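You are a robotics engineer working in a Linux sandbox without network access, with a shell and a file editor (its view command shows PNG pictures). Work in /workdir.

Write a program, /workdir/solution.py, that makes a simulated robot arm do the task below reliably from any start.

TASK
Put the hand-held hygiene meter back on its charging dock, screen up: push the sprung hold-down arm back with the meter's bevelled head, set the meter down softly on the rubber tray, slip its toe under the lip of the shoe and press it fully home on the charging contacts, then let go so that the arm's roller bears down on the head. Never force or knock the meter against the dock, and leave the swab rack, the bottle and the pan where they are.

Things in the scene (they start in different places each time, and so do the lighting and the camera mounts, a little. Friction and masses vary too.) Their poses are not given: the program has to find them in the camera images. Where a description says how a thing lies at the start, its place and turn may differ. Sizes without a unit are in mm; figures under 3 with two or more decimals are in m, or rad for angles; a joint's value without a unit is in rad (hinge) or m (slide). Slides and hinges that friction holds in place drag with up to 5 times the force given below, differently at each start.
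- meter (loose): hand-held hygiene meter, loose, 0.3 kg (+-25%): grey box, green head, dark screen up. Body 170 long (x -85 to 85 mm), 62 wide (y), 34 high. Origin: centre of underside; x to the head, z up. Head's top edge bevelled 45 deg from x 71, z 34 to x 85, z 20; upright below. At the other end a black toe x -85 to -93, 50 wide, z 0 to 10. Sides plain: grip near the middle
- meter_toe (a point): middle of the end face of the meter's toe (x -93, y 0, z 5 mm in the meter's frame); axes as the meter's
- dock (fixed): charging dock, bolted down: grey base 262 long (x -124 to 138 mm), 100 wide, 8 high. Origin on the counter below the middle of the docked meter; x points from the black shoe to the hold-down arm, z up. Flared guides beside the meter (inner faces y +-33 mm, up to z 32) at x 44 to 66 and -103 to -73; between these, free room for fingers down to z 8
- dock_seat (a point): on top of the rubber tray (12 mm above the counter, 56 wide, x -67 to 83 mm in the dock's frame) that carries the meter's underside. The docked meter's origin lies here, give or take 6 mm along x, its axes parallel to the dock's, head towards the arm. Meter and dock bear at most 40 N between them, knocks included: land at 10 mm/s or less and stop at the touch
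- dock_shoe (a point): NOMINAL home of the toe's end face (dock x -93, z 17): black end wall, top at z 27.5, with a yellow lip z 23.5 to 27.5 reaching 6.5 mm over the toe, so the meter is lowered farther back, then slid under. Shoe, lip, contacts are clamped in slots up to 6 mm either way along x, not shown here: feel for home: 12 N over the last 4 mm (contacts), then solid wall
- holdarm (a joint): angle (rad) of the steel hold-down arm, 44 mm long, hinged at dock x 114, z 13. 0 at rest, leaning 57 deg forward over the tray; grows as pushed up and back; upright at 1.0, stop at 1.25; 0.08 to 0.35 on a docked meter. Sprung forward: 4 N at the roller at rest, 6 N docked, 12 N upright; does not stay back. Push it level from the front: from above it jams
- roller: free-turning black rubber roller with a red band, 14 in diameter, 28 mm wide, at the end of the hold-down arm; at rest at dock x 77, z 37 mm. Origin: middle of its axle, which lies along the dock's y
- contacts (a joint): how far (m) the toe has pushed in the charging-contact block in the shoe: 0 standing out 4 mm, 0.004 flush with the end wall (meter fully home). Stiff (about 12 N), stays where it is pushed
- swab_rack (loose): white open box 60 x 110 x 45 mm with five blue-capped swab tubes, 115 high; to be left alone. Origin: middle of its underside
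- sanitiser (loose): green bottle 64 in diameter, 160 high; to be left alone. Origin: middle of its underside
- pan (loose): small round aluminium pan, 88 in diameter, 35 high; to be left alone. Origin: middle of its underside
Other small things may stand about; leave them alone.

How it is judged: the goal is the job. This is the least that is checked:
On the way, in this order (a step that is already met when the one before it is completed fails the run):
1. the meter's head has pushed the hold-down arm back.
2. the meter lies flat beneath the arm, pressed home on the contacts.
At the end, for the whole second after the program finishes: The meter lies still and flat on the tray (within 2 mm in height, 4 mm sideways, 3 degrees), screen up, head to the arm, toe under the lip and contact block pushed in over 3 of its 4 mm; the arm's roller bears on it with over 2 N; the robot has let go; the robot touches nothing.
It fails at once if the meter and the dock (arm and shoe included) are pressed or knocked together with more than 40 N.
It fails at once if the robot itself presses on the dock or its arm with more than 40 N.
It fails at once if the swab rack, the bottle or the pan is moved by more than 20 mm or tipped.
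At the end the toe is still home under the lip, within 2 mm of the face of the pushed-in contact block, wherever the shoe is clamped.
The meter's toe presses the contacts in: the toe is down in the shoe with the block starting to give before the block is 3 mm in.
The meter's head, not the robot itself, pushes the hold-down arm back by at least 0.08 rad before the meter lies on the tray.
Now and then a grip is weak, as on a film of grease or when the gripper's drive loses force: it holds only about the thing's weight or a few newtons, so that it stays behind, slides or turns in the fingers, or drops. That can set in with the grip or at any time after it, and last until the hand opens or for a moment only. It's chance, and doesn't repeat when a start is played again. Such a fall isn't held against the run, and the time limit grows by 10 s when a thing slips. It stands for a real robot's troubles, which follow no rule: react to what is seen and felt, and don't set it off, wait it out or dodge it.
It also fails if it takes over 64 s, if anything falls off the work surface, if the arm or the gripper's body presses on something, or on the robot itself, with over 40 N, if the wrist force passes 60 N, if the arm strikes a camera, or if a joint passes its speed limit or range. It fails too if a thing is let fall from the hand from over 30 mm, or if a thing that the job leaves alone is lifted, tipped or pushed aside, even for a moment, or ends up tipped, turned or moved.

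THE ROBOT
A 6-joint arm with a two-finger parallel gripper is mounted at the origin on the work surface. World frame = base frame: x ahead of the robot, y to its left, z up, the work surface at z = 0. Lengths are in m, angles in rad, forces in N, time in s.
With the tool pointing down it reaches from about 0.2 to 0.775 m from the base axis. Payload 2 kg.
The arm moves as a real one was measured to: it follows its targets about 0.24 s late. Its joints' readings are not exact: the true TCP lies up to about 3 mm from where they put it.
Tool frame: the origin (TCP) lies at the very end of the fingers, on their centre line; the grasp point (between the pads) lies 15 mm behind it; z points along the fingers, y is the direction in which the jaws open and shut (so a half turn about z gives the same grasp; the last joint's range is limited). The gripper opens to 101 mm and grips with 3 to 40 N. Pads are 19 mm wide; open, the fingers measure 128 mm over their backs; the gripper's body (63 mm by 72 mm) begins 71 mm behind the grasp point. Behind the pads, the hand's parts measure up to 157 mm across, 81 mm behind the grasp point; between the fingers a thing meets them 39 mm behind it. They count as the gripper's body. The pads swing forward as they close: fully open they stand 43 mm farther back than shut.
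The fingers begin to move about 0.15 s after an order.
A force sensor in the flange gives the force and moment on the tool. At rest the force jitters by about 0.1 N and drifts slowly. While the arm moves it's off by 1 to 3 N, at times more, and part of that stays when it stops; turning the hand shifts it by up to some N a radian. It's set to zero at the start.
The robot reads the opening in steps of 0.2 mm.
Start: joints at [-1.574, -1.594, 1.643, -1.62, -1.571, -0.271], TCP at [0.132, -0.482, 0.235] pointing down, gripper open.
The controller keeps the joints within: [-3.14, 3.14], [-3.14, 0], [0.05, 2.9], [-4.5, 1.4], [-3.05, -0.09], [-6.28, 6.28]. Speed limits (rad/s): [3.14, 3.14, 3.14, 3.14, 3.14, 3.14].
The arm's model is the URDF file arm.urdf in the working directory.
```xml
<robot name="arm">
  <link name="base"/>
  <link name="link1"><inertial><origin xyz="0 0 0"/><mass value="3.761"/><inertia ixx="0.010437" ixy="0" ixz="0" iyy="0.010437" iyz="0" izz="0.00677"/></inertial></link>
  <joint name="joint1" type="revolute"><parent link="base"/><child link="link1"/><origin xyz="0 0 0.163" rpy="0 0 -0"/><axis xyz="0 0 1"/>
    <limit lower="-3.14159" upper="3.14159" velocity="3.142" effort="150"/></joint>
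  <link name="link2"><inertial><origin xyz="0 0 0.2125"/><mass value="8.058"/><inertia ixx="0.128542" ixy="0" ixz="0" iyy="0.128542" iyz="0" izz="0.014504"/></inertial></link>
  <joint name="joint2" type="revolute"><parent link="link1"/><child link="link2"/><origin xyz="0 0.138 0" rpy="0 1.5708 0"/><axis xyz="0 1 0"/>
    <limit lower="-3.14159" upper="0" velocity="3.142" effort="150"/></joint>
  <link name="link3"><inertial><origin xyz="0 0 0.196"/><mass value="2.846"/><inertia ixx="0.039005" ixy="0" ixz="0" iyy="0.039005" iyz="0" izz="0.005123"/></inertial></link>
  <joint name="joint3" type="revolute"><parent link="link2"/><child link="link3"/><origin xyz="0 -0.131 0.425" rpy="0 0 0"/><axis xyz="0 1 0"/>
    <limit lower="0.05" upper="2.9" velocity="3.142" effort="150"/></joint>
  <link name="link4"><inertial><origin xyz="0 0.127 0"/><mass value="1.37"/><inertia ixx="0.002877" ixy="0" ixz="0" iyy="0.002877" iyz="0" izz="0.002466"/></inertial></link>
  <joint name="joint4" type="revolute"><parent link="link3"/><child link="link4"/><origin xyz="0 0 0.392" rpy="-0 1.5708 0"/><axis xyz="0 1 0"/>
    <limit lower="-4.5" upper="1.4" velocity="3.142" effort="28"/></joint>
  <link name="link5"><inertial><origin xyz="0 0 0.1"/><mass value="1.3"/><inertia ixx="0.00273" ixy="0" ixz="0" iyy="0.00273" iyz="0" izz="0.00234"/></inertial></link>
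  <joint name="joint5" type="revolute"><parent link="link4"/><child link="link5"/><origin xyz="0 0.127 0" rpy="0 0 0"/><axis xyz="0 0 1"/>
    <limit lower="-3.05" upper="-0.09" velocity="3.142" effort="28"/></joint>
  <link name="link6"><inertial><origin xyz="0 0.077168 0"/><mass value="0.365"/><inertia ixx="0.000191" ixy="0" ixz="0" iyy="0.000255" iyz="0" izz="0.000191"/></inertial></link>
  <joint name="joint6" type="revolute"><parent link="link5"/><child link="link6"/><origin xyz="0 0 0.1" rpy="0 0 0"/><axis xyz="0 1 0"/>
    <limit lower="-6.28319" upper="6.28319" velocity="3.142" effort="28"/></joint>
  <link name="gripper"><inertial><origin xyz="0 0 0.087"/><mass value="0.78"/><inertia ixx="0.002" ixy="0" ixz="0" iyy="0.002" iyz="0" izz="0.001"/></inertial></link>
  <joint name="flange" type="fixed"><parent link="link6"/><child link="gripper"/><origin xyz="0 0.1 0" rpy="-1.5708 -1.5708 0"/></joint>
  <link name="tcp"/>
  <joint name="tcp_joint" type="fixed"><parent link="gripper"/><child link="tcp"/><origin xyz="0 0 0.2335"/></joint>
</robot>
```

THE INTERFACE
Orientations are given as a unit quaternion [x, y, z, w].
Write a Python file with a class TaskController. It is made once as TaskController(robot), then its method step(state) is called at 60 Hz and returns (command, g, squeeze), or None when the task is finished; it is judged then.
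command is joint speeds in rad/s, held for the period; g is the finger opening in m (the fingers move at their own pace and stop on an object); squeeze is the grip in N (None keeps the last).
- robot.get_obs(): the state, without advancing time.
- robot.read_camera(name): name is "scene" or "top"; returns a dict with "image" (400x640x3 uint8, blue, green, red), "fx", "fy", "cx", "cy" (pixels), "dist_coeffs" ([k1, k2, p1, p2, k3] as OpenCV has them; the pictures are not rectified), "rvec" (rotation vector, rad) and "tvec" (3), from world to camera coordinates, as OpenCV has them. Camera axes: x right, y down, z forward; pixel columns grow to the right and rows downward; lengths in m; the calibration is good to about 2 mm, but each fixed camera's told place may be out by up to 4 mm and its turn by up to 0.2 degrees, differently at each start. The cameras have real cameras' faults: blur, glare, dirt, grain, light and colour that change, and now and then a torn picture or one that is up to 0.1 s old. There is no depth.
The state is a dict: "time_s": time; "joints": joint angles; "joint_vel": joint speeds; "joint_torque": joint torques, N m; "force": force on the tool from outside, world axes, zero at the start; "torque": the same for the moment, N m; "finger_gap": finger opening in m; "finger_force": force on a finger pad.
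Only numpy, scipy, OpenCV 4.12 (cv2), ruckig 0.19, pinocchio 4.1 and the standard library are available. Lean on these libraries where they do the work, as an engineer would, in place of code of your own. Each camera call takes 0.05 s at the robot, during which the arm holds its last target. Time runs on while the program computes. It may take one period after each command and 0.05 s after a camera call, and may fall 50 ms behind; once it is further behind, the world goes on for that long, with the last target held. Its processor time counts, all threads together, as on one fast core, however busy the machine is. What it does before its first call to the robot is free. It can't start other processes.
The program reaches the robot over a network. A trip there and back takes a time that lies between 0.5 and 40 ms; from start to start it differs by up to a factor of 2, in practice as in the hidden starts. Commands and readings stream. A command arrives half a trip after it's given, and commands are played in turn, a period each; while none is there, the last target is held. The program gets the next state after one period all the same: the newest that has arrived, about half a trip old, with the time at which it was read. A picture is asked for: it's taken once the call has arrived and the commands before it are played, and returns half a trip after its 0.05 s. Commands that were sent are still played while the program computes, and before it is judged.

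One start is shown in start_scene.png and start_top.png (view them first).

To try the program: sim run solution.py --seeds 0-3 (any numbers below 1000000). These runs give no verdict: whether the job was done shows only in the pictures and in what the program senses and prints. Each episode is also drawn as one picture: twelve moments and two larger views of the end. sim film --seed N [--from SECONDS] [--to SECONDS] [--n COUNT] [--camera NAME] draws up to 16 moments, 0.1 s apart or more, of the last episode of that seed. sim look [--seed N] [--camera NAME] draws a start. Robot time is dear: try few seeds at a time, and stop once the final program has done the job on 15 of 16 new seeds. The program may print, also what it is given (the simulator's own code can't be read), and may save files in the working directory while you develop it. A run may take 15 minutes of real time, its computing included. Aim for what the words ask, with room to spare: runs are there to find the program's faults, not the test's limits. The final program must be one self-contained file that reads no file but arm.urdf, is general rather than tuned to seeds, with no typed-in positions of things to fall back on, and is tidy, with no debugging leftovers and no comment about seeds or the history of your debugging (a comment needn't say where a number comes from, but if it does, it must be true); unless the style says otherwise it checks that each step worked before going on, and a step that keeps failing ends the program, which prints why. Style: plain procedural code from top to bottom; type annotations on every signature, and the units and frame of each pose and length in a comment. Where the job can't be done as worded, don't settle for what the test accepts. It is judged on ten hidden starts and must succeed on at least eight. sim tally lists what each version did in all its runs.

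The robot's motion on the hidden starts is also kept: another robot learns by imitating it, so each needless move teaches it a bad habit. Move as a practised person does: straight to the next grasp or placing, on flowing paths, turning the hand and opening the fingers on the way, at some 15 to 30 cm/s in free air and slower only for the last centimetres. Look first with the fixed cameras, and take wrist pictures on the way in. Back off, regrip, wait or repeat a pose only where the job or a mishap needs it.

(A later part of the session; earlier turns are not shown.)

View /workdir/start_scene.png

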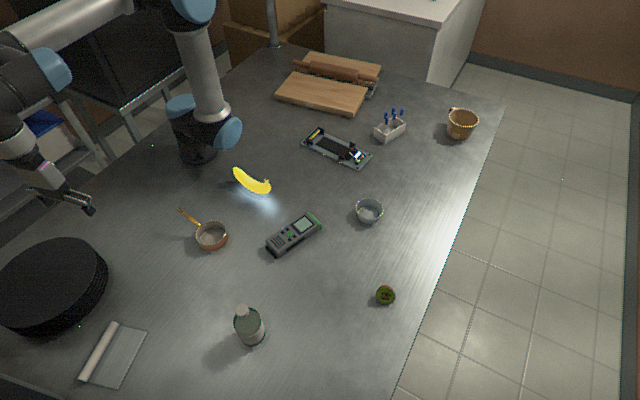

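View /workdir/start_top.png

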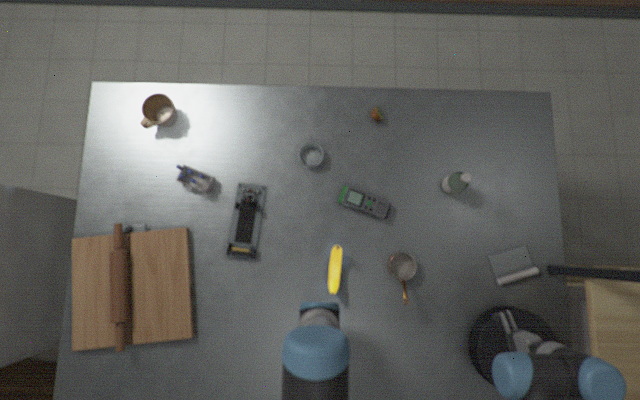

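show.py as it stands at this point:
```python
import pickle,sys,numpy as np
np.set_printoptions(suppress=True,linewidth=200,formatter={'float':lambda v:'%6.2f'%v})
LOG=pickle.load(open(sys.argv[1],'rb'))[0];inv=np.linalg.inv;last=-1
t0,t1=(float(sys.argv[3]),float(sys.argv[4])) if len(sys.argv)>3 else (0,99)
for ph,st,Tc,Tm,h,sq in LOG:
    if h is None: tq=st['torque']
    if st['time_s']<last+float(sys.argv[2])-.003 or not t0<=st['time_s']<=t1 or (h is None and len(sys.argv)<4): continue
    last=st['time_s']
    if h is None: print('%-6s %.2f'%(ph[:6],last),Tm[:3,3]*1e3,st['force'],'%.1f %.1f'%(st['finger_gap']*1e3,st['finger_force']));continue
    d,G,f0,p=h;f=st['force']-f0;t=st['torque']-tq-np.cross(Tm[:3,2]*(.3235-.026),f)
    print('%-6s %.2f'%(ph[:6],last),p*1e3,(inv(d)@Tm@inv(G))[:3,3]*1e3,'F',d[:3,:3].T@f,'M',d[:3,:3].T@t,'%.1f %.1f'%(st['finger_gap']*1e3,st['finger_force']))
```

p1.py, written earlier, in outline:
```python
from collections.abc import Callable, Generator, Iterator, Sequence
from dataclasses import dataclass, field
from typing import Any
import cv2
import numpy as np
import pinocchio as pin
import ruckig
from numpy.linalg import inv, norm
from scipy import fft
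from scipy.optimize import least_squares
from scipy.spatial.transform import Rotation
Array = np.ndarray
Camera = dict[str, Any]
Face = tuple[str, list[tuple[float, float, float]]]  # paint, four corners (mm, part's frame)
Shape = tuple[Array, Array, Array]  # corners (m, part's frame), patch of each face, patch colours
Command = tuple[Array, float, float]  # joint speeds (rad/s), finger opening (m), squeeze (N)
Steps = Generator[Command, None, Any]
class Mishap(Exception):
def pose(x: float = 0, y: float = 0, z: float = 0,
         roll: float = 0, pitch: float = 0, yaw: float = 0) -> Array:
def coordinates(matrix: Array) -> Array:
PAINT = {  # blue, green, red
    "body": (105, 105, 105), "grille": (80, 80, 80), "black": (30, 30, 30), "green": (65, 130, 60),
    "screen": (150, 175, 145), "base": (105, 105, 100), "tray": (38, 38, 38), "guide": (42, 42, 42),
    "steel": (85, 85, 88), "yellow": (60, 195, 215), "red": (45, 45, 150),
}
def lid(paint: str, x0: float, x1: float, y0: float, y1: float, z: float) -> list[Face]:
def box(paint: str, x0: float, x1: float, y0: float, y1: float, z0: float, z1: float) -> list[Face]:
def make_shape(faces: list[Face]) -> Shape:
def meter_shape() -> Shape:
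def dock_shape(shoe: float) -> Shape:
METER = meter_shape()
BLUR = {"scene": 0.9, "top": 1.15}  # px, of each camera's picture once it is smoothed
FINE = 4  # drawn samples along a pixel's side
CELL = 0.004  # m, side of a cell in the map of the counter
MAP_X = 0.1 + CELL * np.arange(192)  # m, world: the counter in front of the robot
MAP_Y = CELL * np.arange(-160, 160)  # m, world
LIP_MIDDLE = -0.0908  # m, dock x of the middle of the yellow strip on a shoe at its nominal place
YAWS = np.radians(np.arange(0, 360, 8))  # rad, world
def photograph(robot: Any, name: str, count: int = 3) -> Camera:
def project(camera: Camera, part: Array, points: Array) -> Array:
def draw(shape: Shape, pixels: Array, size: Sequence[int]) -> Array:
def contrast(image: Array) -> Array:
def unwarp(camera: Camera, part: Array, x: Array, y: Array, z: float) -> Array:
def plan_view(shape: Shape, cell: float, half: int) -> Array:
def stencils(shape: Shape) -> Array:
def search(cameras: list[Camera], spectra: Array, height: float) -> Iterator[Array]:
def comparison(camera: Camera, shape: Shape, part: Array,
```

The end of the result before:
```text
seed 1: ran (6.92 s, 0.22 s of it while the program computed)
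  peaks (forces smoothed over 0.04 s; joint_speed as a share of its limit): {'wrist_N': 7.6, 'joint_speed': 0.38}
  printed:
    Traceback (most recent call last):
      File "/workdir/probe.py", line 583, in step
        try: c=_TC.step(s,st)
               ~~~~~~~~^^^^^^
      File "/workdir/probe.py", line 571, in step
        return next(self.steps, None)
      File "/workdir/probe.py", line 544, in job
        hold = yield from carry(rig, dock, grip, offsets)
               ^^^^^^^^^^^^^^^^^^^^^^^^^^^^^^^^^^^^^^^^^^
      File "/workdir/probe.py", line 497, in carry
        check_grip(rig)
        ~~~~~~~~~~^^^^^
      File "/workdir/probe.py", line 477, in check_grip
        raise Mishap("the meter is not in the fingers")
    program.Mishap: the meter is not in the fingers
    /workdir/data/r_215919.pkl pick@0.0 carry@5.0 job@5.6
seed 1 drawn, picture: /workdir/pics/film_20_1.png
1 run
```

```bash
cd /workdir; python show.py $(ls -t data/r_*|head -1) .03 4.2 6; sim film --seed 1 --from 4.4 --to 6.9 --n 8
```

```text
pick   4.21 [564.70 202.26  27.19] [ -3.58  -0.72  -0.93] 86.1 0.0
pick   4.24 [564.65 202.39  21.85] [ -3.87  -0.14  -0.39] 86.1 0.0
pick   4.28 [564.58 202.49  17.13] [ -3.46   0.06  -0.13] 86.1 0.0
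pick   4.31 [564.51 202.56  13.05] [ -3.16  -0.26  -0.76] 86.1 0.0
pick   4.34 [564.44 202.61   9.58] [ -4.57  -0.18  -0.34] 86.1 0.0
pick   4.38 [564.38 202.64   6.69] [ -4.07  -0.24   0.09] 86.1 0.0
pick   4.41 [564.34 202.67   4.40] [ -4.39  -0.13   0.50] 86.1 0.0
pick   4.44 [564.30 202.69   2.49] [ -4.08  -0.87   0.02] 86.1 0.0
pick   4.47 [564.33 202.71   1.05] [ -4.18  -0.86   0.14] 86.1 0.0
pick   4.51 [564.28 202.74  -0.13] [ -3.88  -0.72  -0.09] 86.1 0.0
pick   4.54 [564.25 202.73  -1.06] [ -4.00  -0.45  -0.11] 86.1 0.0
pick   4.58 [564.24 202.75  -1.75] [ -3.34  -0.24   0.29] 86.1 0.0
pick   4.61 [564.23 202.76  -2.30] [ -4.12  -0.33   0.46] 86.1 0.0
pick   4.64 [564.24 202.77  -2.69] [ -4.05  -0.60   0.68] 86.1 0.0
pick   4.67 [564.24 202.77  -3.01] [ -4.29  -0.59   0.28] 86.1 0.0
pick   4.71 [564.24 202.77  -3.24] [ -3.98  -0.64  -0.04] 84.8 0.0
pick   4.74 [564.25 202.78  -3.42] [ -3.83  -0.27   0.06] 81.0 0.0
pick   4.78 [564.24 202.77  -3.56] [ -4.16   0.05   0.49] 76.8 0.0
pick   4.81 [564.25 202.77  -3.67] [ -4.06  -0.03   0.24] 72.6 0.0
pick   4.84 [564.44 202.68  -3.64] [ -4.31  -0.72   1.53] 68.4 0.6
pick   4.88 [564.49 202.68  -3.64] [ -2.38  -1.40   1.96] 64.1 0.4
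pick   4.91 [564.55 202.71  -3.53] [ -4.69  -1.22   4.82] 61.4 43.9
pick   4.94 [564.65 202.77  -3.39] [ -4.26  -1.29   7.12] 61.4 45.4
pick   4.97 [564.66 202.76  -3.39] [ -5.00  -1.42   7.47] 61.4 45.5
pick   5.01 [564.66 202.77  -3.39] [ -5.22  -1.12   7.61] 61.4 45.5
carry  5.04 [564.66 202.77  -3.40] [ -5.17  -1.27   8.00] 61.4 45.5
carry  5.08 [564.66 202.76  -3.40] [ -5.17  -1.28   7.94] 61.4 45.5
carry  5.11 [564.66 202.77  -3.46] [ -3.77  -0.57   0.94] 61.4 32.4
carry  5.14 [564.58 202.76  -3.61] [ -3.13  -0.50   3.11] 61.6 21.0
carry  5.17 [564.57 202.76  -3.65] [ -3.27  -0.25   2.79] 61.6 18.7
carry  5.21 [564.54 202.76  -3.63] [ -3.05  -0.15   1.33] 61.6 18.4
carry  5.24 [564.36 202.75  -3.59] [ -3.97   0.21  -0.93] 61.6 18.2
carry  5.28 [564.19 202.74  -3.39] [ -3.49  -0.03  -1.23] 61.6 18.0
carry  5.31 [564.10 202.73  -2.84] [ -4.01   0.05  -1.47] 61.6 17.7
carry  5.34 [564.04 202.71  -1.87] [ -4.03  -0.48  -1.77] 61.6 17.1
carry  5.38 [564.02 202.70  -0.40] [ -3.99  -0.63  -2.47] 61.6 16.2
carry  5.41 [564.02 202.69   1.64] [ -4.22  -1.07  -2.32] 61.6 15.1
carry  5.44 [564.01 202.70   4.28] [ -3.95  -0.79  -2.17] 61.6 15.8
carry  5.47 [564.04 202.71   7.51] [ -4.20  -0.36  -2.89] 61.6 17.2
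carry  5.51 [564.06 202.74  11.29] [ -4.15  -0.10  -2.40] 61.6 17.6
carry  5.54 [564.10 202.77  15.60] [ -3.16  -0.07  -2.11] 61.4 17.7
carry  5.58 [564.18 202.79  20.35] [ -3.84  -0.21  -2.09] 61.2 17.7
carry  5.61 [564.29 202.78  25.43] [ -4.31   0.48  -1.18] 59.1 0.0
picture: /workdir/pics/part_1_1.png
```

View /workdir/pics/part_1_1.png

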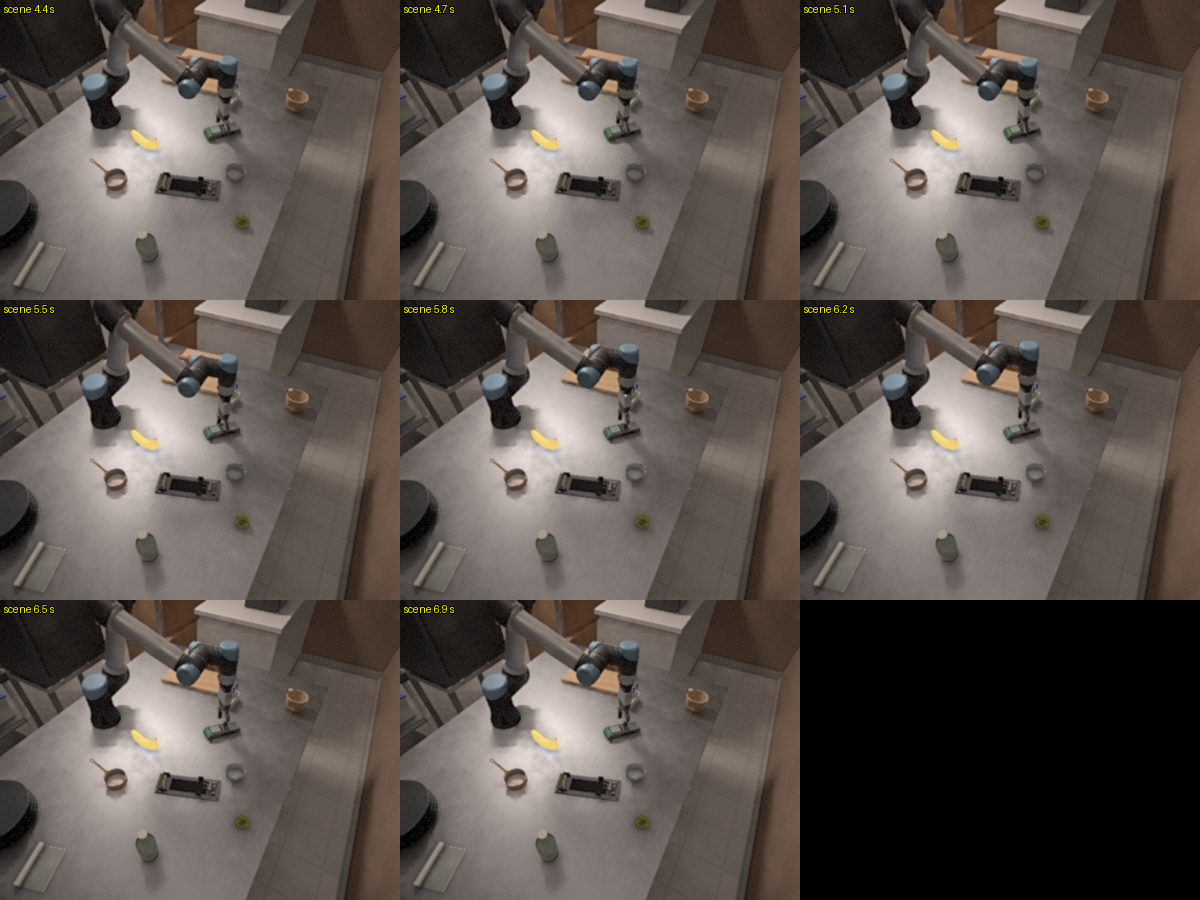

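```bash
cd /workdir; sim run probe.py --seeds 1-2; for f in $(ls -t data/r_*|head -2|tac); do python show.py $f .13; done
```

```text
seed 1: ran (19.83 s, 0.24 s of it while the program computed)
  peaks (forces smoothed over 0.04 s; joint_speed as a share of its limit): {'wrist_N': 25.57, 'joint_speed': 0.63}
  printed:
    hover [1.24 6.51 0.  ] 0.6850652098655701
    roller 4.17407084551517 [-0.02  0.    0.03]
    land [ 7.57  0.26 13.17]
    wall [-3.73  0.19 13.43] -2.5987077891962835
    end [-8.76  0.5  12.  ] 0.7111730575561523
    /workdir/data/r_217051.pkl pick@0.0 carry@5.1 push_arm@8.6 land@10.0 press_home@12.6 job@17.0
seed 2: ran (18.97 s, 0.19 s of it while the program computed)
  peaks (forces smoothed over 0.04 s; joint_speed as a share of its limit): {'wrist_N': 24.44, 'joint_speed': 0.46}
  printed:
    hover [3.39 2.58 0.  ] 0.5835376977920532
    roller 2.867842881589512 [-0.01  0.    0.03]
    land [10.65 -0.12 12.97]
    wall [-0.93 -0.17 13.29] 0.6373709697356857
    end [-5.38  0.34 12.  ] 0.640320360660553
    /workdir/data/r_217085.pkl pick@0.0 carry@4.1 push_arm@7.5 land@9.0 press_home@11.6 job@16.2
seed 1 drawn, picture: /workdir/pics/film_22_1.png
seed 2 drawn, picture: /workdir/pics/film_22_2.png
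2 run
push_a 8.56 [-26.76   6.42  39.92] [-26.91   6.69  39.88] F [ -0.19  -0.15   0.03] M [  0.04  -0.05  -0.00] 61.4 44.5
push_a 8.69 [-26.76   3.59  37.08] [-26.86   6.25  39.40] F [ -0.25   0.31   0.21] M [ -0.02  -0.09  -0.01] 61.4 44.5
push_a 8.82 [-25.63   1.17  33.95] [-26.81   3.59  36.70] F [ -0.40  -0.17   0.13] M [  0.05  -0.09   0.00] 61.4 44.5
push_a 8.96 [-22.60   0.37  32.62] [-25.48   1.50  33.78] F [ -0.59   0.55  -0.76] M [ -0.17  -0.13  -0.01] 61.4 44.5
push_a 9.09 [-18.91   0.12  32.20] [-22.56   0.60  32.41] F [ -0.02  -0.46  -0.69] M [  0.14   0.01  -0.03] 61.4 44.5
push_a 9.22 [-10.82   0.04  32.07] [-15.00   0.29  31.88] F [ -8.02   0.43   1.17] M [  0.05   0.28   0.06] 61.4 44.5
push_a 9.36 [ -6.82   0.04  32.07] [-12.08   0.28  31.35] F [-11.11   1.00   0.99] M [  0.06  -0.02   0.09] 61.4 44.6
push_a 9.49 [ -2.82   0.04  32.07] [ -8.00   0.27  31.37] F [-10.03   1.02   0.18] M [  0.05   0.10   0.09] 61.4 44.6
push_a 9.62 [  1.18   0.04  32.07] [ -3.97   0.26  31.37] F [ -9.90   0.93   1.13] M [  0.07   0.04   0.09] 61.4 44.6
push_a 9.76 [  5.18   0.04  32.07] [  0.02   0.31  31.25] F [ -8.63   0.50  -1.72] M [ -0.03   0.15   0.05] 61.2 44.9
push_a 9.89 [  8.03   0.04  32.07] [  3.91   0.37  31.07] F [ -7.88  -0.29  -4.95] M [  0.02   0.31  -0.01] 61.2 45.8
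push_a 10.03 [  8.97   0.04  32.07] [  6.45   0.41  30.91] F [ -7.58  -0.91  -6.25] M [  0.06   0.41  -0.06] 61.2 46.3
land   10.16 [  8.97   0.04  30.82] [  7.37   0.39  30.68] F [ -7.27  -1.55  -5.91] M [  0.18   0.51  -0.09] 61.2 46.4
land   10.29 [  8.97   0.04  29.49] [  7.49   0.40  29.55] F [ -6.52  -1.66  -6.13] M [  0.19   0.68  -0.09] 61.2 46.4
land   10.43 [  8.97   0.04  28.16] [  7.51   0.39  28.26] F [ -6.56  -1.17  -5.45] M [  0.06   0.59  -0.08] 61.2 46.4
land   10.56 [  8.97   0.04  26.82] [  7.54   0.37  26.94] F [ -6.23  -0.98  -5.78] M [ -0.01   0.61  -0.08] 61.2 46.4
land   10.69 [  8.97   0.04  25.49] [  7.57   0.37  25.63] F [ -6.18  -1.24  -5.73] M [  0.07   0.59  -0.08] 61.2 46.4
land   10.82 [  8.97   0.04  24.16] [  7.59   0.37  24.31] F [ -5.76  -0.87  -5.33] M [ -0.04   0.64  -0.08] 61.2 46.4
land   10.96 [  8.97   0.04  22.82] [  7.62   0.37  23.00] F [ -5.36  -0.91  -5.14] M [ -0.03   0.71  -0.08] 61.2 46.4
land   11.09 [  8.97   0.04  21.49] [  7.64   0.36  21.69] F [ -5.60  -1.03  -5.34] M [  0.02   0.57  -0.08] 61.2 46.4
land   11.22 [  8.97   0.04  20.16] [  7.67   0.36  20.37] F [ -5.86  -1.38  -5.24] M [  0.12   0.45  -0.07] 61.2 46.4
land   11.36 [  8.97   0.04  18.82] [  7.69   0.35  19.06] F [ -5.19  -1.34  -5.03] M [  0.11   0.60  -0.07] 61.2 46.4
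land   11.49 [  8.97   0.04  17.49] [  7.72   0.35  17.74] F [ -5.16  -1.67  -4.99] M [  0.21   0.54  -0.08] 61.2 46.4
land   11.62 [  8.97   0.04  16.25] [  7.74   0.34  16.43] F [ -5.28  -1.45  -5.15] M [  0.14   0.46  -0.07] 61.2 46.4
land   11.76 [  8.97   0.04  15.45] [  7.75   0.35  15.24] F [ -4.95  -1.29  -5.17] M [  0.09   0.53  -0.07] 61.2 46.4
land   11.89 [  8.97   0.04  14.95] [  7.77   0.34  14.46] F [ -5.11  -1.59  -4.98] M [  0.17   0.44  -0.08] 61.2 46.4
land   12.03 [  8.97   0.04  14.55] [  7.74   0.32  14.05] F [ -7.40  -0.63  -1.67] M [  0.23   0.28  -0.04] 61.2 46.6
land   12.16 [  8.97   0.04  14.15] [  7.69   0.30  13.79] F [ -9.37   0.76   1.56] M [  0.17   0.17   0.00] 61.2 47.0
land   12.29 [  8.97   0.04  13.78] [  7.65   0.28  13.55] F [-11.62   2.11   4.97] M [  0.11   0.00   0.05] 61.2 47.3
land   12.43 [  8.97   0.05  13.52] [  7.60   0.27  13.34] F [-13.81   3.19   7.75] M [  0.12  -0.21   0.11] 61.2 47.5
land   12.56 [  8.97   0.12  13.34] [  7.58   0.26  13.21] F [-14.93   3.96   9.78] M [  0.08  -0.24   0.12] 61.2 47.7
press_ 12.69 [  8.50   0.24  13.49] [  7.53   0.26  13.16] F [-14.48   4.00  10.28] M [ -0.05  -0.33   0.11] 61.2 47.9
press_ 12.82 [  7.97   0.27  13.63] [  7.45   0.25  13.29] F [ -9.15   1.50   5.41] M [ -0.07  -0.26   0.03] 61.2 47.3
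press_ 12.96 [  7.43   0.27  13.68] [  7.37   0.26  13.39] F [ -3.45  -0.46   1.70] M [  0.04  -0.09   0.01] 61.2 47.0
press_ 13.09 [  6.90   0.27  13.68] [  7.13   0.24  13.45] F [ -0.78  -1.13  -0.13] M [ -0.07   0.05  -0.04] 61.2 46.8
press_ 13.22 [  6.37   0.27  13.66] [  6.61   0.24  13.43] F [ -1.13  -1.41   0.01] M [ -0.01  -0.08  -0.03] 61.2 46.8
press_ 13.36 [  5.83   0.27  13.65] [  6.09   0.23  13.43] F [ -0.67  -1.39   0.34] M [  0.00   0.02  -0.03] 61.2 46.8
press_ 13.49 [  5.30   0.27  13.63] [  5.56   0.22  13.43] F [ -0.49  -1.09   0.41] M [ -0.10   0.06  -0.03] 61.2 46.8
press_ 13.62 [  4.77   0.27  13.62] [  5.05   0.23  13.41] F [ -0.05  -1.23   0.18] M [ -0.05   0.17  -0.04] 61.2 46.8
press_ 13.76 [  4.23   0.27  13.60] [  4.52   0.22  13.41] F [ -0.22  -0.87   0.11] M [ -0.14   0.10  -0.02] 61.2 46.8
press_ 13.89 [  3.70   0.27  13.57] [  4.00   0.23  13.40] F [ -0.03  -0.92  -0.53] M [ -0.13   0.15  -0.03] 61.2 46.8
press_ 14.03 [  3.17   0.27  13.55] [  3.49   0.22  13.39] F [  0.10  -1.07  -0.42] M [ -0.08   0.16  -0.01] 61.2 46.8
press_ 14.16 [  2.63   0.27  13.53] [  2.97   0.22  13.37] F [  0.16  -0.56   0.26] M [ -0.22   0.14  -0.01] 61.2 46.8
press_ 14.29 [  2.10   0.27  13.51] [  2.45   0.22  13.36] F [  0.30  -0.30   0.34] M [ -0.29   0.16  -0.02] 61.2 46.8
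press_ 14.43 [  1.57   0.27  13.49] [  1.92   0.22  13.35] F [  0.11  -0.78  -0.18] M [ -0.15   0.07  -0.02] 61.2 46.8
press_ 14.56 [  1.03   0.27  13.47] [  1.41   0.22  13.34] F [  0.06  -0.30  -0.09] M [ -0.28   0.06  -0.01] 61.2 46.8
press_ 14.69 [  0.50   0.27  13.45] [  0.89   0.22  13.33] F [  0.19  -0.67  -0.05] M [ -0.16   0.06  -0.01] 61.2 46.8
press_ 14.82 [ -0.03   0.27  13.41] [  0.68   0.22  13.34] F [  5.05  -1.94  -2.61] M [ -0.12   0.07  -0.06] 61.2 46.6
press_ 14.96 [ -0.57   0.27  13.31] [  0.58   0.23  13.34] F [  9.40  -2.41  -4.89] M [ -0.20   0.09  -0.11] 61.2 46.4
press_ 15.09 [ -1.10   0.26  13.21] [  0.21   0.24  13.31] F [  9.55  -2.65  -3.43] M [ -0.03   0.04  -0.09] 61.2 46.5
press_ 15.22 [ -1.63   0.26  13.12] [ -0.25   0.23  13.28] F [  9.82  -2.23  -2.92] M [ -0.07   0.05  -0.12] 61.2 46.5
press_ 15.36 [ -2.17   0.26  13.05] [ -0.71   0.23  13.26] F [ 10.15  -2.15  -2.31] M [ -0.02   0.09  -0.11] 61.2 46.5
press_ 15.49 [ -2.70   0.26  12.99] [ -1.19   0.22  13.25] F [ 10.37  -2.11  -1.60] M [  0.04   0.10  -0.14] 61.2 46.6
press_ 15.62 [ -3.23   0.26  12.94] [ -1.67   0.21  13.24] F [ 10.29  -1.92  -1.58] M [  0.03   0.04  -0.15] 61.2 46.6
press_ 15.76 [ -3.77   0.26  12.89] [ -2.17   0.22  13.23] F [ 10.38  -1.26  -1.03] M [ -0.12   0.03  -0.14] 61.2 46.7
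press_ 15.89 [ -4.30   0.26  12.85] [ -2.67   0.21  13.21] F [ 10.07  -1.16  -0.95] M [ -0.10  -0.09  -0.15] 61.2 46.7
press_ 16.02 [ -4.83   0.26  12.83] [ -3.17   0.20  13.21] F [  9.96  -1.03   0.09] M [ -0.11  -0.14  -0.17] 61.2 46.8
press_ 16.16 [ -5.37   0.26  12.79] [ -3.46   0.21  13.22] F [ 13.83  -2.20  -2.34] M [ -0.01  -0.12  -0.21] 61.2 46.8
press_ 16.29 [ -5.90   0.25  12.71] [ -3.56   0.21  13.24] F [ 18.15  -2.69  -3.27] M [ -0.06  -0.09  -0.27] 61.2 46.6
press_ 16.43 [ -6.43   0.24  12.63] [ -3.66   0.19  13.35] F [ 21.37  -3.08  -3.01] M [  0.12  -0.14  -0.36] 61.2 46.6
press_ 16.56 [ -6.48   0.22  12.58] [ -3.75   0.19  13.46] F [ 24.61  -2.52  -2.96] M [  0.03  -0.21  -0.41] 61.2 46.6
press_ 16.69 [ -5.15   0.22  12.58] [ -3.62   0.25  13.43] F [ 21.21  -2.06  -1.36] M [  0.08  -0.18  -0.41] 61.2 46.6
press_ 16.82 [ -4.25   0.22  12.58] [ -3.40   0.25  13.16] F [ 11.60  -0.23   2.98] M [  0.08  -0.16  -0.31] 61.2 47.1
press_ 16.96 [ -3.95   0.22  12.58] [ -3.30   0.24  13.09] F [  5.08   1.14   5.92] M [  0.05  -0.15  -0.18] 61.2 47.4
job    17.09 [ -3.93   0.22  12.58] [ -3.28   0.23  13.06] F [  2.72   1.72   6.99] M [  0.05  -0.25  -0.12] 61.2 47.5
job    17.23 [ -3.93   0.22  12.58] [ -3.74   0.28  12.72] F [ -0.34   0.56   2.14] M [ -0.12  -0.04  -0.00] 66.3 0.0
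job    17.36 [ -3.93   0.22  12.58] [ -3.91   0.22  12.60] F [  0.20  -0.06   2.70] M [  0.03   0.07  -0.01] 76.0 0.0
job    17.49 [ -3.93   0.22  12.58] [ -3.93   0.23  12.59] F [  0.24  -0.10   2.52] M [  0.04   0.09  -0.01] 76.0 0.0
job    17.62 [ -3.93   0.22  12.58] [ -3.99   0.28  13.45] F [ -0.07   0.46   2.10] M [ -0.11  -0.00  -0.01] 76.0 0.0
job    17.76 [ -3.93   0.22  12.58] [ -4.04   0.35  19.60] F [  0.30   0.59   1.56] M [ -0.15   0.11   0.00] 76.0 0.0
job    17.89 [ -3.93   0.22  12.58] [ -3.90   0.18  35.15] F [  1.08   0.53   2.04] M [ -0.14   0.33   0.00] 76.0 0.0
job    18.02 [ -3.93   0.22  12.58] [ -3.62  -0.14  57.59] F [  0.61   0.29   1.78] M [ -0.07   0.20   0.01] 76.0 0.0
job    18.16 [ -3.93   0.22  12.58] [ -3.47  -0.30  79.28] F [  0.20  -0.12   2.98] M [  0.05   0.07   0.00] 76.0 0.0
job    18.29 [ -3.93   0.22  12.58] [ -3.58  -0.17  93.17] F [  0.69  -0.36   2.04] M [  0.13   0.23  -0.01] 76.0 0.0
push_a 7.49 [-24.61   2.50  39.92] [-24.84   2.44  39.84] F [  0.01   0.05   0.02] M [ -0.03  -0.01   0.00] 61.4 44.5
push_a 7.62 [-24.57   0.88  37.08] [-24.77   2.09  39.37] F [  0.09  -0.01   0.18] M [  0.03   0.01   0.01] 61.4 44.5
push_a 7.76 [-23.03   0.28  33.95] [-24.65   0.82  36.62] F [  0.08  -0.46  -0.55] M [  0.11   0.07   0.01] 61.4 44.5
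push_a 7.89 [-19.87   0.09  32.62] [-23.03   0.18  33.74] F [  0.61  -0.70  -0.62] M [  0.19   0.21   0.00] 61.4 44.5
push_a 8.03 [-16.14   0.03  32.20] [-19.94  -0.03  32.38] F [  0.76  -0.39  -0.09] M [  0.11   0.24   0.02] 61.4 44.5
push_a 8.16 [ -9.32   0.02  32.11] [-14.56  -0.10  31.42] F [-10.98  -0.59   0.92] M [  0.04   0.21  -0.06] 61.4 44.5
push_a 8.29 [ -5.32   0.02  32.11] [-10.85  -0.12  31.19] F [-10.44  -0.83   0.51] M [ -0.05   0.09  -0.09] 61.4 44.5
push_a 8.43 [ -1.32   0.02  32.11] [ -6.78  -0.12  31.21] F [ -8.61  -1.26   0.57] M [  0.06   0.48  -0.10] 61.4 44.5
push_a 8.56 [  2.68   0.02  32.11] [ -2.75  -0.14  31.21] F [ -8.89  -1.46  -1.19] M [  0.16   0.22  -0.09] 61.4 44.5
push_a 8.69 [  6.68   0.02  32.11] [  1.20  -0.17  31.06] F [ -7.57  -1.13  -3.42] M [  0.21   0.43  -0.04] 61.2 45.4
push_a 8.82 [ 10.39   0.02  32.11] [  5.08  -0.21  30.88] F [ -6.29  -0.70  -5.37] M [  0.21   0.81  -0.01] 61.2 46.3
push_a 8.96 [ 11.92   0.02  32.11] [  8.39  -0.24  30.70] F [ -6.68   0.26  -7.07] M [  0.01   0.75   0.00] 61.2 46.7
land   9.09 [ 12.17   0.02  31.36] [  9.93  -0.23  30.64] F [ -6.87  -0.01  -6.61] M [  0.10   0.73  -0.02] 61.2 46.8
land   9.22 [ 12.17   0.02  30.03] [ 10.24  -0.23  29.81] F [ -6.46  -0.27  -7.24] M [  0.18   0.84  -0.01] 61.2 46.8
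land   9.36 [ 12.17   0.02  28.69] [ 10.28  -0.23  28.54] F [ -6.37   0.05  -5.98] M [  0.08   0.79  -0.00] 61.2 46.8
land   9.49 [ 12.17   0.02  27.36] [ 10.31  -0.23  27.23] F [ -6.55  -0.44  -5.96] M [  0.23   0.67  -0.00] 61.2 46.8
land   9.62 [ 12.17   0.02  26.03] [ 10.34  -0.23  25.92] F [ -6.72  -0.46  -5.12] M [  0.22   0.55  -0.02] 61.2 46.8
land   9.76 [ 12.17   0.02  24.69] [ 10.37  -0.22  24.61] F [ -6.34  -0.16  -5.37] M [  0.14   0.59  -0.02] 61.2 46.7
land   9.89 [ 12.17   0.02  23.36] [ 10.41  -0.21  23.31] F [ -6.11   0.03  -6.11] M [  0.12   0.60  -0.00] 61.2 46.7
land   10.03 [ 12.17   0.02  22.03] [ 10.44  -0.21  22.00] F [ -6.09   0.36  -5.35] M [  0.00   0.54  -0.01] 61.2 46.7
land   10.16 [ 12.17   0.02  20.69] [ 10.47  -0.21  20.69] F [ -5.51   0.15  -5.93] M [  0.08   0.67  -0.01] 61.2 46.7
land   10.29 [ 12.17   0.02  19.36] [ 10.51  -0.20  19.39] F [ -5.20  -0.18  -6.06] M [  0.19   0.70   0.00] 61.2 46.7
land   10.43 [ 12.17   0.02  18.03] [ 10.53  -0.20  18.07] F [ -5.19  -0.08  -5.51] M [  0.17   0.66   0.01] 61.2 46.7
land   10.56 [ 12.17   0.02  16.70] [ 10.56  -0.19  16.75] F [ -5.15  -0.07  -5.29] M [  0.16   0.61   0.01] 61.2 46.7
land   10.69 [ 12.17   0.02  15.73] [ 10.58  -0.18  15.48] F [ -4.42   0.78  -4.85] M [ -0.08   0.78   0.02] 61.2 46.7
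land   10.82 [ 12.17   0.02  15.12] [ 10.60  -0.18  14.54] F [ -4.61   0.12  -5.21] M [  0.15   0.69   0.03] 61.2 46.7
land   10.96 [ 12.17   0.02  14.71] [ 10.61  -0.17  14.00] F [ -5.76  -0.89  -2.87] M [  0.28   0.65   0.01] 61.2 46.9
land   11.09 [ 12.17   0.02  14.31] [ 10.64  -0.14  13.73] F [ -7.58  -1.53   0.10] M [  0.27   0.47  -0.02] 61.2 47.2
land   11.22 [ 12.17   0.02  13.92] [ 10.66  -0.12  13.48] F [ -9.15  -2.41   3.22] M [  0.30   0.37  -0.05] 61.2 47.5
land   11.36 [ 12.17  -0.00  13.61] [ 10.67  -0.10  13.24] F [-11.35  -3.53   6.21] M [  0.41   0.14  -0.10] 61.2 47.8
land   11.49 [ 12.17  -0.08  13.39] [ 10.66  -0.10  13.07] F [-13.01  -3.98   8.59] M [  0.41   0.00  -0.11] 61.2 48.0
press_ 11.62 [ 12.04  -0.18  13.32] [ 10.65  -0.11  12.96] F [-13.76  -3.73  10.32] M [  0.32   0.07  -0.10] 61.2 48.2
press_ 11.76 [ 11.50  -0.26  13.50] [ 10.58  -0.12  13.00] F [-10.70  -2.35   7.91] M [  0.32   0.06  -0.06] 61.2 48.0
press_ 11.89 [ 10.97  -0.26  13.59] [ 10.51  -0.11  13.15] F [ -5.00  -0.37   3.04] M [  0.35   0.21   0.01] 61.2 47.5
press_ 12.03 [ 10.44  -0.26  13.61] [ 10.40  -0.11  13.27] F [ -0.33   0.86   0.09] M [  0.28   0.35   0.04] 61.2 47.2
press_ 12.16 [  9.90  -0.26  13.58] [  9.97  -0.15  13.27] F [ -0.25   1.04  -0.43] M [  0.21   0.28   0.05] 61.2 47.2
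press_ 12.29 [  9.37  -0.26  13.55] [  9.45  -0.15  13.26] F [  0.12   0.99  -0.53] M [  0.23   0.36   0.05] 61.2 47.2
press_ 12.43 [  8.84  -0.26  13.53] [  8.95  -0.16  13.25] F [  0.19   1.18  -0.31] M [  0.16   0.36   0.04] 61.2 47.2
press_ 12.56 [  8.30  -0.26  13.50] [  8.43  -0.15  13.24] F [  0.17   0.90  -0.12] M [  0.25   0.34   0.06] 61.2 47.2
press_ 12.69 [  7.77  -0.26  13.48] [  7.91  -0.16  13.22] F [  0.24   0.44   0.15] M [  0.39   0.32   0.03] 61.2 47.2
press_ 12.82 [  7.24  -0.26  13.46] [  7.40  -0.16  13.21] F [ -0.04   0.68   0.33] M [  0.30   0.22   0.04] 61.2 47.2
press_ 12.96 [  6.70  -0.26  13.45] [  6.88  -0.15  13.20] F [  0.57   0.79   0.12] M [  0.26   0.38   0.03] 61.2 47.2
press_ 13.09 [  6.17  -0.26  13.43] [  6.35  -0.14  13.20] F [  0.16   0.89   0.02] M [  0.24   0.24   0.04] 61.2 47.2
press_ 13.22 [  5.64  -0.26  13.41] [  5.83  -0.15  13.18] F [  0.02   0.68   0.12] M [  0.30   0.16   0.04] 61.2 47.2
press_ 13.36 [  5.10  -0.26  13.40] [  5.31  -0.15  13.18] F [  0.25   0.69   0.36] M [  0.30   0.21   0.04] 61.2 47.2
press_ 13.49 [  4.57  -0.26  13.38] [  4.79  -0.14  13.17] F [  0.10   0.60   0.36] M [  0.33   0.17   0.04] 61.2 47.2
press_ 13.62 [  4.04  -0.26  13.37] [  4.27  -0.14  13.17] F [  0.30   0.83   0.27] M [  0.27   0.20   0.04] 61.2 47.2
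press_ 13.76 [  3.50  -0.26  13.35] [  3.74  -0.14  13.15] F [  0.73   0.94  -0.14] M [  0.24   0.31   0.03] 61.2 47.2
press_ 13.89 [  2.97  -0.26  13.30] [  3.50  -0.15  13.17] F [  5.24   1.88  -3.66] M [  0.23   0.34   0.11] 61.2 46.9
press_ 14.03 [  2.44  -0.25  13.18] [  3.39  -0.17  13.18] F [  9.41   2.86  -6.33] M [  0.12   0.29   0.12] 61.2 46.7
press_ 14.16 [  1.90  -0.23  13.04] [  3.09  -0.19  13.15] F [ 10.52   2.79  -4.98] M [  0.07   0.47   0.09] 61.2 46.7
press_ 14.29 [  1.37  -0.22  12.93] [  2.68  -0.17  13.11] F [ 10.48   2.39  -4.45] M [  0.10   0.38   0.11] 61.2 46.8
press_ 14.43 [  0.84  -0.21  12.84] [  2.25  -0.16  13.10] F [ 10.89   2.33  -3.11] M [  0.03   0.43   0.12] 61.2 46.8
press_ 14.56 [  0.30  -0.21  12.76] [  1.80  -0.16  13.07] F [ 10.99   2.18  -2.46] M [  0.04   0.41   0.13] 61.2 46.9
press_ 14.69 [ -0.23  -0.21  12.70] [  1.34  -0.16  13.06] F [ 11.23   2.25  -1.79] M [ -0.03   0.46   0.14] 61.2 46.9
press_ 14.82 [ -0.76  -0.21  12.65] [  0.86  -0.15  13.05] F [ 10.99   1.73  -1.55] M [  0.10   0.34   0.12] 61.2 47.0
press_ 14.96 [ -1.30  -0.21  12.60] [  0.37  -0.14  13.04] F [ 11.00   1.86  -1.03] M [  0.04   0.32   0.15] 61.2 47.0
press_ 15.09 [ -1.83  -0.21  12.57] [ -0.12  -0.15  13.03] F [ 10.33   2.03  -0.50] M [ -0.02   0.08   0.13] 61.2 47.1
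press_ 15.22 [ -2.36  -0.21  12.54] [ -0.60  -0.14  13.03] F [ 12.34   2.08  -1.57] M [  0.03   0.21   0.13] 61.2 47.2
press_ 15.36 [ -2.90  -0.20  12.46] [ -0.70  -0.17  13.05] F [ 16.73   3.15  -4.23] M [ -0.09   0.19   0.08] 61.2 46.8
press_ 15.49 [ -3.43  -0.16  12.36] [ -0.80  -0.17  13.14] F [ 19.68   3.07  -3.38] M [ -0.12   0.18   0.12] 61.2 46.9
press_ 15.62 [ -3.96  -0.13  12.27] [ -0.90  -0.18  13.25] F [ 22.30   2.74  -3.31] M [ -0.12   0.10   0.10] 61.2 46.9
press_ 15.76 [ -3.31  -0.12  12.25] [ -0.97  -0.18  13.35] F [ 24.36   2.60  -3.29] M [ -0.13   0.01   0.13] 61.2 46.9
press_ 15.89 [ -2.12  -0.12  12.25] [ -0.74  -0.22  13.15] F [ 18.51   2.00  -2.01] M [ -0.16   0.14   0.13] 61.2 46.9
press_ 16.02 [ -1.44  -0.12  12.25] [ -0.56  -0.21  12.92] F [  8.88  -0.39   4.97] M [  0.02   0.11  -0.04] 61.2 47.6
press_ 16.16 [ -1.28  -0.12  12.25] [ -0.51  -0.19  12.79] F [  4.00  -1.10   7.09] M [ -0.00  -0.06  -0.16] 61.2 47.8
job    16.29 [ -1.28  -0.12  12.25] [ -0.51  -0.19  12.78] F [  3.06  -1.58   7.93] M [  0.01   0.00  -0.18] 61.2 47.9
job    16.43 [ -1.28  -0.12  12.25] [ -1.22  -0.15  12.27] F [  1.10   0.15   3.61] M [ -0.07   0.36   0.02] 72.6 0.0
job    16.56 [ -1.28  -0.12  12.25] [ -1.25  -0.13  12.25] F [  1.11   0.18   3.26] M [ -0.06   0.32   0.03] 76.0 0.0
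job    16.69 [ -1.28  -0.12  12.25] [ -1.26  -0.14  12.33] F [  1.26  -0.21   2.98] M [  0.05   0.37   0.01] 76.0 0.0
job    16.82 [ -1.28  -0.12  12.25] [ -1.36  -0.18  14.49] F [  0.31  -0.69   2.43] M [  0.22   0.10   0.01] 76.0 0.0
job    16.96 [ -1.28  -0.12  12.25] [ -1.35  -0.18  23.99] F [  1.26   0.43   1.50] M [ -0.12   0.38   0.01] 76.0 0.0
job    17.09 [ -1.28  -0.12  12.25] [ -1.02  -0.03  42.77] F [  0.46   0.66   2.25] M [ -0.20   0.14   0.01] 76.0 0.0
job    17.23 [ -1.28  -0.12  12.25] [ -0.67   0.16  65.93] F [  0.63   0.25   2.52] M [ -0.06   0.19   0.02] 76.0 0.0
job    17.36 [ -1.28  -0.12  12.25] [ -0.63   0.18  85.21] F [  0.34   0.45   3.29] M [ -0.13   0.10   0.01] 76.0 0.0
job    17.49 [ -1.28  -0.12  12.25] [ -0.86   0.07  95.79] F [  1.41  -0.71   2.31] M [  0.23   0.42   0.03] 76.0 0.0
```

```bash
cd /workdir; cat > t4.py <<'E'
import pickle,sys
from p1 import *
np.set_printoptions(suppress=True,linewidth=200,precision=2)
U=np.array([1e3]*3+[57.3]*3);SD=stencils(dock_shape(0));rows=[]
for fn in sys.argv[1:]:
    LOG,EX,PICS=pickle.load(open(fn,'rb'));P=[(i,dict(c,image=c['image'].astype(np.float32))) for i,c in PICS]
    dock,shoe,off=find_dock([P[0][1],P[1][1]],SD);ims=[]
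    G=[l[4][1] for l in LOG if l[0]=='land'][0];wall=[l for l in LOG if l[0]=='press_home'][-1]
    for k,(i,c) in enumerate(P[1:4]):
        c=aligned(c,off);T=LOG[min(i,len(LOG)-1)][3];m=[None,T@inv(G),dock@pose((inv(dock)@wall[3]@inv(G))[0,3],0,.012)][k]
        u=project(c,dock,np.array([0,0,.03])).astype(int);lo=u-(48,35)
        A=cv2.resize(np.clip(c['image'][lo[1]:lo[1]+70,lo[0]:lo[0]+96]*1.3,0,255).astype(np.uint8),None,fx=6,fy=6,interpolation=cv2.INTER_CUBIC)
        if k==0: cv2.polylines(A,np.int32((project(c,dock,dock_shape(shoe)[0])-lo+.5)*6),1,(255,255,0))
        else:
            cv2.polylines(A,np.int32((project(c,m,METER[0][[4,9,15,16,17,18,19,20,21,22,23]])-lo+.5)*6),1,(255,255,0))
            print(fn,k,*[(coordinates(inv(m)@r[0])*U,round(r[1],2)) for r in(fit_meter([c],m,(0,1),hand_outline(T)),find_by_screen(c,m,T))])
        ims.append(A)
    rows.append(np.hstack(ims))
cv2.imwrite('/tmp/a.png',np.vstack(rows))
E
python t4.py data/r_2170*
```

View /tmp/a.png

```text
data/r_217051.pkl 1 (array([-4.22,  0.03,  0.  ,  0.  ,  0.  ,  0.  ]), 0.46) (array([-4.4 ,  0.12, -0.  ,  0.  ,  0.  ,  0.  ]), 0.69)
data/r_217051.pkl 2 (array([-5.44,  0.39,  0.  ,  0.  ,  0.  ,  0.  ]), 0.35) (array([-5.48,  0.58,  0.  ,  0.  ,  0.  ,  0.  ]), 0.7)
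data/r_217085.pkl 1 (array([-2.67,  0.02,  0.  ,  0.  ,  0.  ,  0.  ]), 0.25) (array([-2.59, -0.07,  0.  ,  0.  ,  0.  ,  0.  ]), 0.57)
data/r_217085.pkl 2 (array([-5.04,  0.56,  0.  ,  0.  , -0.  ,  0.  ]), 0.2) (array([-5.2,  0.8,  0. ,  0. , -0. ,  0. ]), 0.64)
```

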